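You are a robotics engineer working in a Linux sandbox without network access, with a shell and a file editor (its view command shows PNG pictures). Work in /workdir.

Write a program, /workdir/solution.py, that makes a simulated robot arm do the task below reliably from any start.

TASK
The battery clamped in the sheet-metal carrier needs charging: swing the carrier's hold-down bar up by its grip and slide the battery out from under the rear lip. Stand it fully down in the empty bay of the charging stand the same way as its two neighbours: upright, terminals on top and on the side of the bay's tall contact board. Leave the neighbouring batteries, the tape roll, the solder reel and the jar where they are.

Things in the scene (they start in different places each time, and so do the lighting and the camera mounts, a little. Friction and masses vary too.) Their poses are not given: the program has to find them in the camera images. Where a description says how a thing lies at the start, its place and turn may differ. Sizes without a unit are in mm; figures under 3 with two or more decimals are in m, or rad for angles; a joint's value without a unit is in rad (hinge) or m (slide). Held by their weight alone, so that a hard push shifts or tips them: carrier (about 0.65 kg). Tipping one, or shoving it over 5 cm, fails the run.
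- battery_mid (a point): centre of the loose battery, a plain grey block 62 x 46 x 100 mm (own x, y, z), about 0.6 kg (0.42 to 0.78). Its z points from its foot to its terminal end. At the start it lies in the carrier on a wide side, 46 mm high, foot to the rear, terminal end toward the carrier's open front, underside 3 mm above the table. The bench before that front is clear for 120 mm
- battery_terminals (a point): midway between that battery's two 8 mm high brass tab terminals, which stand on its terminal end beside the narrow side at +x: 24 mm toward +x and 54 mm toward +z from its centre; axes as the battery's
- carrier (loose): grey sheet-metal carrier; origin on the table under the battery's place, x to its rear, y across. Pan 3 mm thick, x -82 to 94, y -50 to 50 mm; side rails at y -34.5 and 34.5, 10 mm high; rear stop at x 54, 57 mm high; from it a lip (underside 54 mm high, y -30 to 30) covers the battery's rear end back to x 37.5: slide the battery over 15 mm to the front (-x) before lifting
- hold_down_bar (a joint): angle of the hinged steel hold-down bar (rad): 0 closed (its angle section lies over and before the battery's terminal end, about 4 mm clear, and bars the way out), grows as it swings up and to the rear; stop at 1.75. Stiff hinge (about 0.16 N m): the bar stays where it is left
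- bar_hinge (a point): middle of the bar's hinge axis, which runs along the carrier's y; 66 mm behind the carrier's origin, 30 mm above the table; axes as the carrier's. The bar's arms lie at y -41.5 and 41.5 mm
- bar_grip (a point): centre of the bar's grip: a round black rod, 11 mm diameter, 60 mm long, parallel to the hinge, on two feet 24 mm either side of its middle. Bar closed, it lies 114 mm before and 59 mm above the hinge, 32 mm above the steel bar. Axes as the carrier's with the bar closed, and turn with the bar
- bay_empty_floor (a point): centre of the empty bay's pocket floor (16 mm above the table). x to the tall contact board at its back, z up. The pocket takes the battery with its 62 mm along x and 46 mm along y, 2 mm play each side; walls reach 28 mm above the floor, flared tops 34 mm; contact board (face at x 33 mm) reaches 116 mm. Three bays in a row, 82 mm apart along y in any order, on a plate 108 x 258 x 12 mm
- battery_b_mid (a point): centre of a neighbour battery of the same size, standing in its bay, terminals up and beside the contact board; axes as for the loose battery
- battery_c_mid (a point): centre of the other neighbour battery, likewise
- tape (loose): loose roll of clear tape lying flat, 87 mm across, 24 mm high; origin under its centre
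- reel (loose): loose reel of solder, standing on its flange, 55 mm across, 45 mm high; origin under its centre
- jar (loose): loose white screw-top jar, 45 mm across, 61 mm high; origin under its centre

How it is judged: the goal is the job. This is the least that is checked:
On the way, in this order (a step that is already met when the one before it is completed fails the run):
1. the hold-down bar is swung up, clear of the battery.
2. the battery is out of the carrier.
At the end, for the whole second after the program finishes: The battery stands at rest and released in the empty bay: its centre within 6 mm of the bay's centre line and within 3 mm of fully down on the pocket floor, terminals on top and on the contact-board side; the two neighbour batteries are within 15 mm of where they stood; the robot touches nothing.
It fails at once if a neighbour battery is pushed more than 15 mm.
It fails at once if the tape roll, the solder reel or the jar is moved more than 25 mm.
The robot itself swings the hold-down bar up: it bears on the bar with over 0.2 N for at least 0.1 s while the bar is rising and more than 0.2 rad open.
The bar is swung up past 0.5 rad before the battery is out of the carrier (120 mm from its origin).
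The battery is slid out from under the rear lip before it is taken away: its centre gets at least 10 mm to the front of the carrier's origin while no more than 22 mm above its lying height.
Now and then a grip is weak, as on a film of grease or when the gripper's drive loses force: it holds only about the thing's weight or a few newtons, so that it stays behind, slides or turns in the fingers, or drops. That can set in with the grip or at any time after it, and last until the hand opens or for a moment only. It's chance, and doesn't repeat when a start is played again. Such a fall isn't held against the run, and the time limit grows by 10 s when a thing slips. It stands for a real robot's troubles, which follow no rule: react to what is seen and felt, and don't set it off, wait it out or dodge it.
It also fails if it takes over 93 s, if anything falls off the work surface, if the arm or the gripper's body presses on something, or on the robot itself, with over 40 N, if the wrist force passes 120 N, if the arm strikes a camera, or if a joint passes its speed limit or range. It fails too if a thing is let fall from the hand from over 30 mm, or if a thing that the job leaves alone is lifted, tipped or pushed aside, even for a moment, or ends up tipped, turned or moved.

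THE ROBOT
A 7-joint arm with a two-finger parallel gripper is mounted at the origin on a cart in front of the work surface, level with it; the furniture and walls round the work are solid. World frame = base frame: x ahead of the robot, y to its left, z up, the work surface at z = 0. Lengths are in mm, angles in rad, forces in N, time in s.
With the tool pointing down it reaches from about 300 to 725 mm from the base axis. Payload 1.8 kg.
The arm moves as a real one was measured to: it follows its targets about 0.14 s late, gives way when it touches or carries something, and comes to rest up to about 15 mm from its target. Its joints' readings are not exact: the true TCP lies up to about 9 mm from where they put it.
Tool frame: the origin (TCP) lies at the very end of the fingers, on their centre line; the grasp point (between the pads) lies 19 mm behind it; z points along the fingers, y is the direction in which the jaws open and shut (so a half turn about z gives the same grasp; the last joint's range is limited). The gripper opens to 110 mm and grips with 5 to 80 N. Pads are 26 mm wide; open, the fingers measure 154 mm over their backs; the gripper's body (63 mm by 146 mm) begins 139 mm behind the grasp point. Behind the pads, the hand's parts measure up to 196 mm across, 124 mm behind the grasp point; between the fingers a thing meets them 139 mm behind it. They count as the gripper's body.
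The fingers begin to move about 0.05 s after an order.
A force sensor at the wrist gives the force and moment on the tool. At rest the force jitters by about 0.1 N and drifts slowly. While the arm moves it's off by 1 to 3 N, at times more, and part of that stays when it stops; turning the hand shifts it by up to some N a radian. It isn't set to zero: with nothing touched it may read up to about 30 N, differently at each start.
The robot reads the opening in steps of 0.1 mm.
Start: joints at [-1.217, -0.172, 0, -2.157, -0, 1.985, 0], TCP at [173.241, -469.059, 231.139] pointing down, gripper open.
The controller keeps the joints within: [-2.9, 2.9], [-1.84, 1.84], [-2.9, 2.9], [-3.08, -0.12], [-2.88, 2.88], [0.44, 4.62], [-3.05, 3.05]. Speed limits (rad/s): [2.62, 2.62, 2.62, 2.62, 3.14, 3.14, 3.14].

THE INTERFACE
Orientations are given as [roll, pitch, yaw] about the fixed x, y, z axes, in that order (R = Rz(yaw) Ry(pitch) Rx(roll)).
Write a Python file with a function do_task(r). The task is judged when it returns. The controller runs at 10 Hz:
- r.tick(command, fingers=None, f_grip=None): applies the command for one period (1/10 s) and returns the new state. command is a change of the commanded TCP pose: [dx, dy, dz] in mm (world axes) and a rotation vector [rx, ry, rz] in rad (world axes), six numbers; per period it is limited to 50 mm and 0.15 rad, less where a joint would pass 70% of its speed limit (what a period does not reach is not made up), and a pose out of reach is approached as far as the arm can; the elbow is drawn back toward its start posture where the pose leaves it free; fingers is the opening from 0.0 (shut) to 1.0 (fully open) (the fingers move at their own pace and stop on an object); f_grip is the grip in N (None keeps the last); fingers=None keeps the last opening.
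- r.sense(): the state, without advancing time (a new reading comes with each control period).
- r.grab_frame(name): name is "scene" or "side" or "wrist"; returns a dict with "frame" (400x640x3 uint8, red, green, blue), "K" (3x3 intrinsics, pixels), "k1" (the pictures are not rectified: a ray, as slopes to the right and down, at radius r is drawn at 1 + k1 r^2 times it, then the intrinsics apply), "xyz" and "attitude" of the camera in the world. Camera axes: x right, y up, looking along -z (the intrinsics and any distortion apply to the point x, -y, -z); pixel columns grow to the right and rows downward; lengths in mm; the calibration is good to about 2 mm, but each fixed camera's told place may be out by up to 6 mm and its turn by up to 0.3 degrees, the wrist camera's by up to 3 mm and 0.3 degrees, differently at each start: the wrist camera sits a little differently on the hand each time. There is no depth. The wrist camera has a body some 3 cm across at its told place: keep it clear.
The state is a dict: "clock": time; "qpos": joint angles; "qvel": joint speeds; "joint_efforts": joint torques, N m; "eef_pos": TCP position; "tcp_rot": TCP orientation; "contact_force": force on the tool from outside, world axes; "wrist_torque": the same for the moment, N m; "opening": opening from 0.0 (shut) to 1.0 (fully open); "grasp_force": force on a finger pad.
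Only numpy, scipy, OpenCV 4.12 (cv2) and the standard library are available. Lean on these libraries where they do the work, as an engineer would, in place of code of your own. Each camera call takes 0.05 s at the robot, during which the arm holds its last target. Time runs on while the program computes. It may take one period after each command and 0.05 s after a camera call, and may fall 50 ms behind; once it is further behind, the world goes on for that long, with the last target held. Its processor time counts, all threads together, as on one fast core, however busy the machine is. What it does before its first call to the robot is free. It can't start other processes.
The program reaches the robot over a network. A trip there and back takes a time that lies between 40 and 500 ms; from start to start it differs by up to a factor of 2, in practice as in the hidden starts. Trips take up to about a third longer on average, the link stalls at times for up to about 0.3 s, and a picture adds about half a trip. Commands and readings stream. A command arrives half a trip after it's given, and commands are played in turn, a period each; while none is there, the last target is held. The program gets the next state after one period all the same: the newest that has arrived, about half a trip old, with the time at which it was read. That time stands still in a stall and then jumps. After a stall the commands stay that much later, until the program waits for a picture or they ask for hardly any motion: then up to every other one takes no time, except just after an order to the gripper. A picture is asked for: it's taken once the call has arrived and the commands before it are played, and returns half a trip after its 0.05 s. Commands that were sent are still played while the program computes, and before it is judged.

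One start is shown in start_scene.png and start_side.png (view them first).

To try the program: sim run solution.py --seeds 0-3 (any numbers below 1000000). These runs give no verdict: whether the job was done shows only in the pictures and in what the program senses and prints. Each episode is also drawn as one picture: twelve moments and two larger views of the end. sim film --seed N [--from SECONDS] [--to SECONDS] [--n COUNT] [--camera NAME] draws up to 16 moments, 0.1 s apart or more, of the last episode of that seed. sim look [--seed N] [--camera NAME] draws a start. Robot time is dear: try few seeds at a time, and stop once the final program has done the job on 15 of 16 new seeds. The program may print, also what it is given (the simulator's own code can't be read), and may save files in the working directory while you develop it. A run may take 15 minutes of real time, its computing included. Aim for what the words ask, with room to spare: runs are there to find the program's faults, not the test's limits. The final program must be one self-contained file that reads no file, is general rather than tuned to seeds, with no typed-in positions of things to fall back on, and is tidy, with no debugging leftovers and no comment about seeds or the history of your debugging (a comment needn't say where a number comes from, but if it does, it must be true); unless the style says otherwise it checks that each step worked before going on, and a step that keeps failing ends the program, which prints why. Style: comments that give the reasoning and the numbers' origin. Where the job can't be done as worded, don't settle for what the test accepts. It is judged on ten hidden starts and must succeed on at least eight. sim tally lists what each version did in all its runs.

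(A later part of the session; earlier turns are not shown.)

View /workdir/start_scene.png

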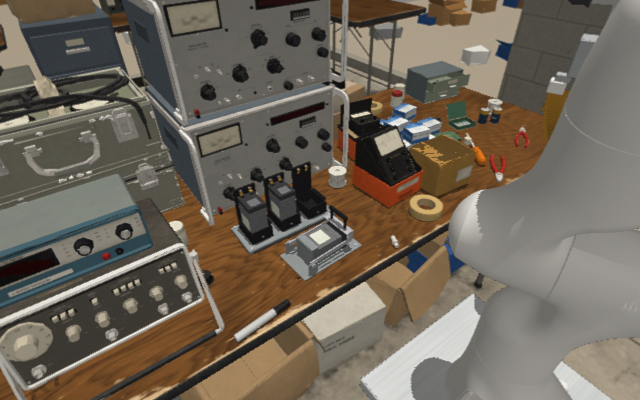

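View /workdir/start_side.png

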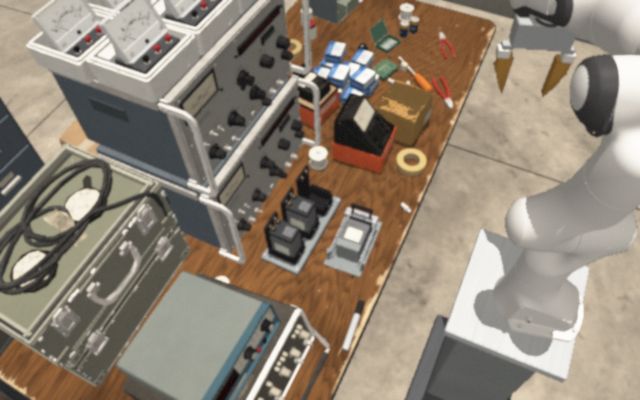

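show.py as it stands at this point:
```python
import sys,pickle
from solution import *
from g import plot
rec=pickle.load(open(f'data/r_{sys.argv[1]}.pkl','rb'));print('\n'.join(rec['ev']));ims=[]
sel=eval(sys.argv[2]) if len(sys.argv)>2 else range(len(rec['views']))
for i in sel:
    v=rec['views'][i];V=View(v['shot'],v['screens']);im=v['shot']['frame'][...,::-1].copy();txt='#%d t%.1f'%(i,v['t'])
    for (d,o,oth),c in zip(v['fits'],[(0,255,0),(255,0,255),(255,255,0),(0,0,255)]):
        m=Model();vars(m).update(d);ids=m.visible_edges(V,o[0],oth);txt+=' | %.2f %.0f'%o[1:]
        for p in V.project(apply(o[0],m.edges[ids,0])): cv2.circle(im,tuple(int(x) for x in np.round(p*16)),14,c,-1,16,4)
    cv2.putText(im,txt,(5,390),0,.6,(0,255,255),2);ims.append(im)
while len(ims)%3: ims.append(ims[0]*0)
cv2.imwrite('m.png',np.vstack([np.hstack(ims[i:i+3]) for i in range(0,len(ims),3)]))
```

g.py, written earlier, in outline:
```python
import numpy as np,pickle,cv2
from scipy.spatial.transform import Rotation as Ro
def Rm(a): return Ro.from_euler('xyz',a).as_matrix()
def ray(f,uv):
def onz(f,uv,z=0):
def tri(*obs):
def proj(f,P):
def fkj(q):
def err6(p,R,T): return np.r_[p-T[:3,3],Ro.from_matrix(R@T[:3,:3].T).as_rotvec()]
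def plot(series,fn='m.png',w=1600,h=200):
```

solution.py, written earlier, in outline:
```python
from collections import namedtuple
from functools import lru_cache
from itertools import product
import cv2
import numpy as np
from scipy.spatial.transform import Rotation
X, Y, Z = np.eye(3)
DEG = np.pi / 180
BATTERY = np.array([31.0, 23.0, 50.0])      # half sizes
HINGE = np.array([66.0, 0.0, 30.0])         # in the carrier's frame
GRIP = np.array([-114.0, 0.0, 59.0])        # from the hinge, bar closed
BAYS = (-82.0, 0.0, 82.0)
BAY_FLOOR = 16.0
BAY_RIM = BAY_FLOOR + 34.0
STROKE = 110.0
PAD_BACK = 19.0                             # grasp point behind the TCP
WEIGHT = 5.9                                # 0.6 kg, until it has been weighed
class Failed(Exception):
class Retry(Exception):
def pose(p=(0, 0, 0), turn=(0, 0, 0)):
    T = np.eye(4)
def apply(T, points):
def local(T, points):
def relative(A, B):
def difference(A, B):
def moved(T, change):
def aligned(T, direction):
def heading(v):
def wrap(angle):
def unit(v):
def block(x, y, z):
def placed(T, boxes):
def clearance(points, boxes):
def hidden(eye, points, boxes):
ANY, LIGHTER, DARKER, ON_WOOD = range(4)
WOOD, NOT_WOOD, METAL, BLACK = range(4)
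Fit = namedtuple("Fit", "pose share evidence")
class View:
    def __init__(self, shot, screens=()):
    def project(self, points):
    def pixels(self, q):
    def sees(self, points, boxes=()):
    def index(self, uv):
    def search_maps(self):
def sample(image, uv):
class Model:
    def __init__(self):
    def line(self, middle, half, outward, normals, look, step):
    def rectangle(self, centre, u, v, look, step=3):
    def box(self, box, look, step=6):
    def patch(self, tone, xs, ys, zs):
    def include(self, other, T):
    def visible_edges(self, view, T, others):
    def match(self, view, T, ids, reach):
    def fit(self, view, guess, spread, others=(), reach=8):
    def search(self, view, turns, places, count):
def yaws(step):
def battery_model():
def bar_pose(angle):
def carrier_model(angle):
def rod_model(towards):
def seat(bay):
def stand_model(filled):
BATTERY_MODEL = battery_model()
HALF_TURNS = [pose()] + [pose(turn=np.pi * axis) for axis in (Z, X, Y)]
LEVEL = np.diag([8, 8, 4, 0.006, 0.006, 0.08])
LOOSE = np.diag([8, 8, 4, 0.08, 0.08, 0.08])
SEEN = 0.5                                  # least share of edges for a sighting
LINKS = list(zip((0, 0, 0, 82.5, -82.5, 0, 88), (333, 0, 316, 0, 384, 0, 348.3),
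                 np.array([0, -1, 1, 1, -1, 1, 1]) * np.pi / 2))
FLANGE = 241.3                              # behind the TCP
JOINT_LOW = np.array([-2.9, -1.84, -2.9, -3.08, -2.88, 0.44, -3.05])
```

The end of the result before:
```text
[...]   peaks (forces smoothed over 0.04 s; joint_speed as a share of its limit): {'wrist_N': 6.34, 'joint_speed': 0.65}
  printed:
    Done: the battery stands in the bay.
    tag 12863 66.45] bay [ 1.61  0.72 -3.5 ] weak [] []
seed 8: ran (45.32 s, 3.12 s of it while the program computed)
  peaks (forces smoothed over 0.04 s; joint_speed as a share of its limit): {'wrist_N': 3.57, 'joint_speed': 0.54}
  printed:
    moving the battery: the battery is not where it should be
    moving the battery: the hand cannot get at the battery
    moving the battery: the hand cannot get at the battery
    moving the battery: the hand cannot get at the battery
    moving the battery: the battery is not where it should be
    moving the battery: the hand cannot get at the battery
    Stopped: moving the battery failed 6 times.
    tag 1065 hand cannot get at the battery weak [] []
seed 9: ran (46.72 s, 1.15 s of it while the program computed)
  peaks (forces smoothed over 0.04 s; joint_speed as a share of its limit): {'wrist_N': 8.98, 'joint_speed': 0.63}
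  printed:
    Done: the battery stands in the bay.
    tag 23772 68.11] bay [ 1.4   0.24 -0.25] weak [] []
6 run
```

```bash
cd /workdir; python3 show.py 6670 | grep -E 'survey|choose|in_hand'; for t in 10254 23669; do echo; python3 show.py $t | grep -E 'survey|choose|!!|find|see_bat'; done; cp m.png n.png; echo; python3 show.py 1065
```

View /workdir/m.png

```text
  3.7 survey (0.62) [454.07 -13.43   2.41  -0.19   0.05  96.61] [615.62  30.86   2.65  -0.15   0.16   1.03] -82.0
 11.3 choose_grip (0.01) [454.72 -19.33  39.42  96.61 -36.  ] 88.0
 15.5 choose_grip (0.01) [454.23 -24.28  39.16  97.37 -36.  ] 88.0
 19.6 see_in_hand (0.00) [ -1.5   -1.42  -6.71  94.97 -95.02 -48.17] [-30.36   0.85  26.85] [-0.06  0.69 -2.34]
 20.7 see_in_hand (0.01) [ -2.29  -1.21  -5.61  95.18 -95.19 -47.94] [-32.06  -0.54  54.9 ] [ 0.1  -0.23 -6.49]

  3.5 survey (0.49) [455.01  62.51  -0.35  -0.54   0.12 101.71] [615.09  56.05   3.86   0.14   0.09   1.55] -82.0
 11.0 choose_grip (0.00) [456.09  56.8   36.7  -78.29  42.  ] 88.0
 14.6 see_battery (0.06) [ 449.53   59.49   25.94  -12.18  121.24 -121.24] carrier [-1.21  5.74 24.36] bay [-165.44   89.96  -44.21]
 14.6 choose_grip (0.00) [450.72  53.61  36.94 -78.53  42.  ] 88.0
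 19.2 choose_place (0.01) [475.57 -68.98  55.75 -63.53 -47.25]
 25.4 choose_grip (0.00) [ 482.95  -79.07   86.67 -153.22  -15.  ] 72.0
 29.6 find_battery (0.45) [ 487.78  -79.79   50.04    1.17   -0.38 -153.06]
 29.6 choose_grip (0.00) [ 487.27  -79.75   83.04 -153.06  -15.  ] 72.0
 32.9 see_battery (0.05) [ 480.95  -77.17   48.28   -0.14   -0.14 -153.26] carrier [-141.47    2.82   47.61] bay [-137.76  -47.44  -21.48]
 32.9 choose_grip (0.00) [ 480.99  -77.09   81.28 -153.26  -15.  ] 72.0
 48.8 see_battery (0.05) [617.95 -25.08  68.65   0.    -0.02   1.54] carrier [-118.2  -141.9    67.91] bay [ 0.86  1.28 -1.59]

  3.6 survey (0.57) [452.05  74.28   3.36  -0.32   0.09  98.05] [605.39  18.85   7.63  -0.01   0.14  -4.6 ] 0.0
 11.0 choose_grip (0.00) [452.82  68.45  40.38 -81.95  42.  ] 88.0
 14.7 see_battery (0.06) [448.69  87.01  30.42 -89.87  -6.87   6.83] carrier [14.15  1.65 25.35] bay [-161.71   55.38  -43.6 ]
 14.7 choose_grip (0.01) [447.78  92.94  41.41  98.72   0.  ] 88.0
 19.7 find_battery (0.65) [451.05  74.12  23.75  90.03   7.36   6.36]
 19.7 choose_grip (0.01) [451.96  68.19  34.72 -81.27  36.  ] 88.0
 22.2 see_battery (0.07) [ 451.41   71.17   30.58   -9.39  122.62 -122.72] carrier [-2.17  1.26 25.9 ] bay [-157.74   39.81  -43.43]
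 22.2 choose_grip (0.00) [452.33  65.24  41.59 -81.19  42.  ] 88.0
 26.7 choose_place (0.01) [467.36 -58.6   55.52 -66.19 -47.5 ]
 33.0 choose_grip (0.00) [ 474.18  -69.37   86.78 -155.79  -15.  ] 72.0
 37.3 find_battery (0.45) [ 477.24  -74.54   50.97   -0.09   -0.52 -155.78]
 37.3 choose_grip (0.00) [ 477.23  -74.32   83.97 -155.78  -15.  ] 72.0
 40.5 see_battery (0.05) [ 477.65  -70.13   52.44   -0.15    0.09 -155.04] carrier [-146.28   -5.03   48.  ] bay [-120.3   -98.95  -21.52]
 40.5 choose_grip (0.00) [ 477.72  -70.16   85.44 -155.04  -15.  ] 72.0
 57.9 see_battery (0.05) [605.5   19.87  72.09  -0.    -0.    -5.03] carrier [ -75.23 -144.32   67.55] bay [ 0.97  1.53 -1.81]

  3.5 survey (0.45) [453.32 139.02   3.1   -0.32   0.09  77.74] [611.34  32.22   2.56  -0.26   0.    -1.45] -82.0
  5.1 see_carrier (0.01) [452.62 139.69   3.82  -0.13   0.06  77.82] True
  5.1 see_bar (0.03) [-47.53   0.87  92.36] 0.024694862797112194
  6.7 settle err [ 0.22  0.11 -1.43 -0.03  0.08  0.01] F [ 0.85 -0.05 -0.27] open 36.0 gf 0.0
  7.1 grip err [ 0.27 -0.04 -1.27 -0.03  0.07  0.02] F [ 0.01  0.09 -0.77] open 8.7 gf 8.0
 10.1 release err [ 0.59 -1.24 -0.01 -0.15  0.03 -0.14] F [-0.28 -0.01  0.07] open 20.7 gf 0.0
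 10.8 raise_bar (0.18) 1.3780078631921704
 10.8 choose_grip (0.00) [ 451.99  133.28   40.12 -102.26   42.  ] 88.0
 14.4 see_battery (0.06) [454.1  144.98  28.3   14.22 120.13 120.09] carrier [ 5.44 -0.35 24.49] bay [-160.05  190.62  -39.76]
 14.4 see_carrier (0.01) [453.56 141.31   2.59  -0.17   0.08  77.57] True
 14.4 choose_grip (0.01) [455.5  150.82  39.3   76.49 -25.  ] 88.0
 19.7 see_battery (0.05) [ 453.63  138.47   26.19  -13.16 -120.71  120.72] carrier [-2.82 -0.71 23.59] bay [-160.35  184.11  -41.9 ]
 19.7 see_carrier (0.01) [453.5  138.67   2.84  -0.06  -0.    77.39] True
 19.7 choose_grip (0.00) [ 452.34  132.61   37.19 -102.44   42.  ] 88.0
 25.2 !! see_battery the battery is not where it should be
 26.0 release err [-0.13  0.42 -0.01  0.03  0.17  0.05] F [-1.01  0.3   0.09] open 101.7 gf 0.0
 30.2 see_carrier (0.01) [453.43 140.88   3.24  -0.    -0.05  77.55] True
 30.2 find_battery (0.53) [466.56 152.92  31.65 -56.98  75.46  59.42]
 30.2 !! choose_grip the hand cannot get at the battery
 30.8 release err [ 0.01 -0.09  0.    0.1   0.   -0.02] F [0.14 0.02 0.21] open 110.0 gf 0.0
 32.1 see_carrier (0.01) [453.39 140.86   3.33   0.01  -0.06  77.51] True
 32.1 find_battery (0.43) [468.05 152.54  31.59 -58.38  73.49  55.94]
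 32.1 !! choose_grip the hand cannot get at the battery
 32.7 release err [-0.    0.05  0.    0.16 -0.    0.  ] F [ 0.2  -0.05  0.34] open 110.0 gf 0.0
 34.1 see_carrier (0.00) [453.42 140.88   3.28   0.    -0.04  77.54] True
 34.1 find_battery (0.39) [467.23 152.61  31.77 -56.66  75.83  57.54]
 34.1 !! choose_grip the hand cannot get at the battery
 34.7 release err [-0.01  0.05 -0.01  0.16  0.   -0.  ] F [ 0.04 -0.02  0.25] open 110.0 gf 0.0
 36.1 see_carrier (0.01) [453.37 140.91   3.09   0.    -0.05  77.46] True
 36.1 find_battery (0.51) [471.66 163.26  30.44  77.22  63.77 -73.85]
 36.1 choose_grip (0.00) [470.73 157.33  41.36 -98.86  42.  ] 72.0
 39.0 !! see_battery the battery is not where it should be
 39.8 release err [-0.49  2.07  0.03 -0.05 -0.39  0.25] F [-1.26  0.26 -0.44] open 85.7 gf 0.0
 43.9 see_carrier (0.00) [453.45 140.87   3.2   -0.    -0.04  77.56] True
 43.9 find_battery (0.49) [467.84 152.76  31.19 -57.96  72.76  56.53]
 43.9 !! choose_grip the hand cannot get at the battery
```

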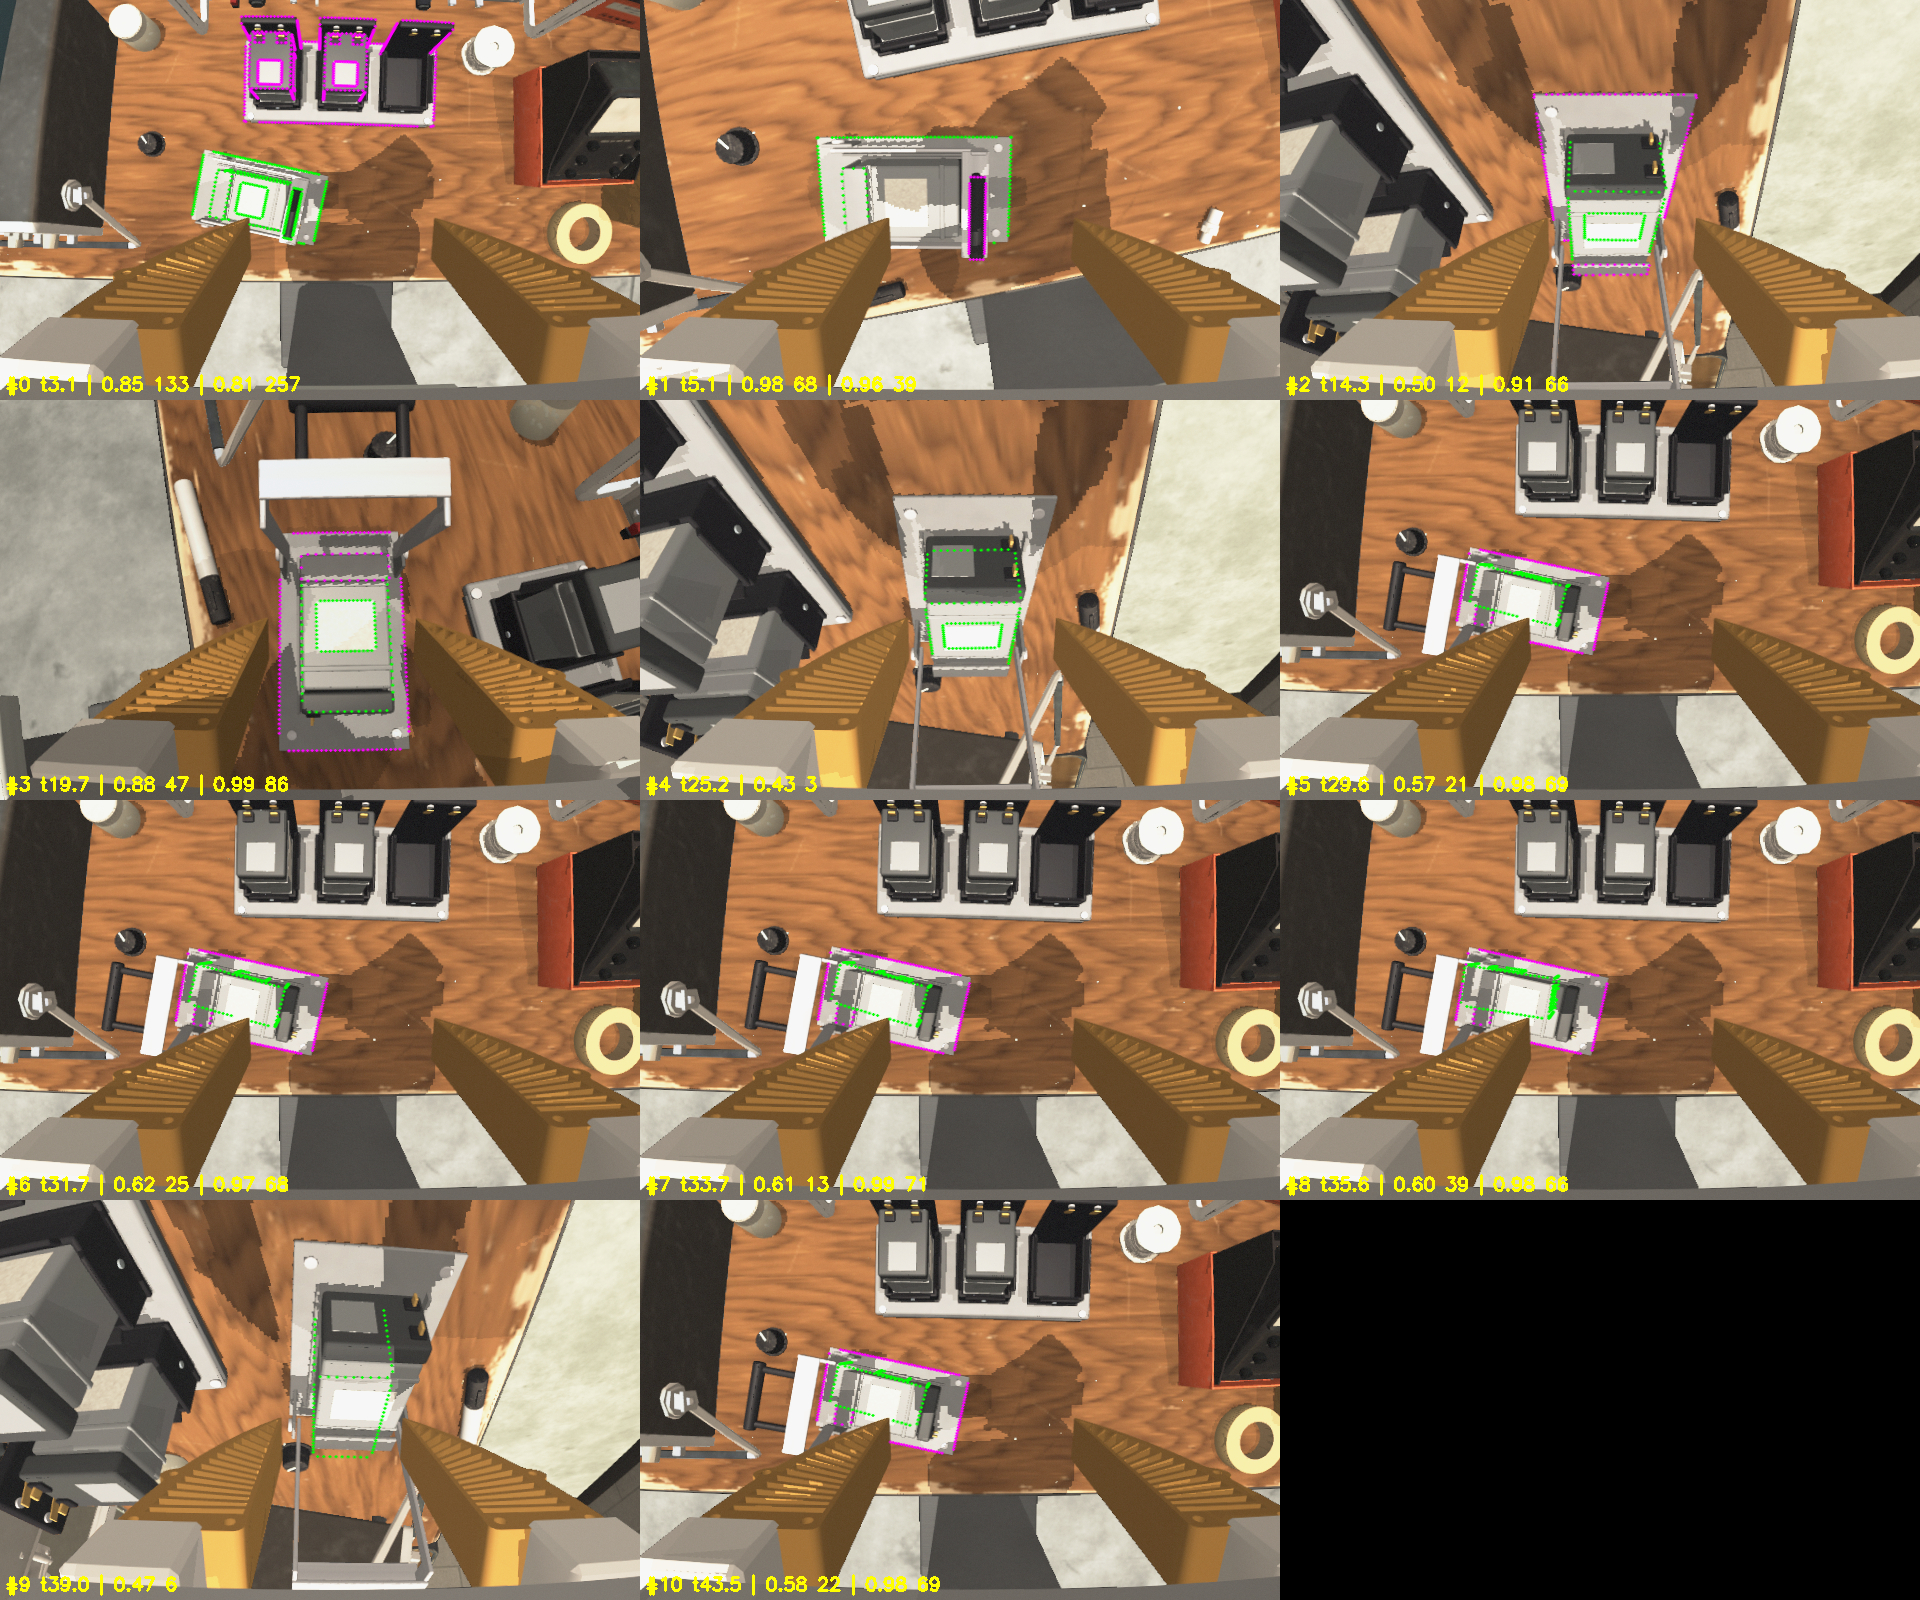

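```bash
cd /workdir; python3 - <<'E'
import pickle
from solution import *
from g import rectify
ims=[]
for t,i in (('1065',3),('24074',2),('24074',5),('23772',4)):
    v=pickle.load(open(f'data/r_{t}.pkl','rb'))['views'][i];B=v['fits'][0][1][0];s=np.sign(local(B,v['shot']['xyz'])[1])
    ims.append(rectify(v['shot'],B@pose([0,23*s,0],90*DEG*X),(-40,40),(-60,60),6))
cv2.imwrite('m.png',np.hstack(ims))
E
```

View /workdir/m.png

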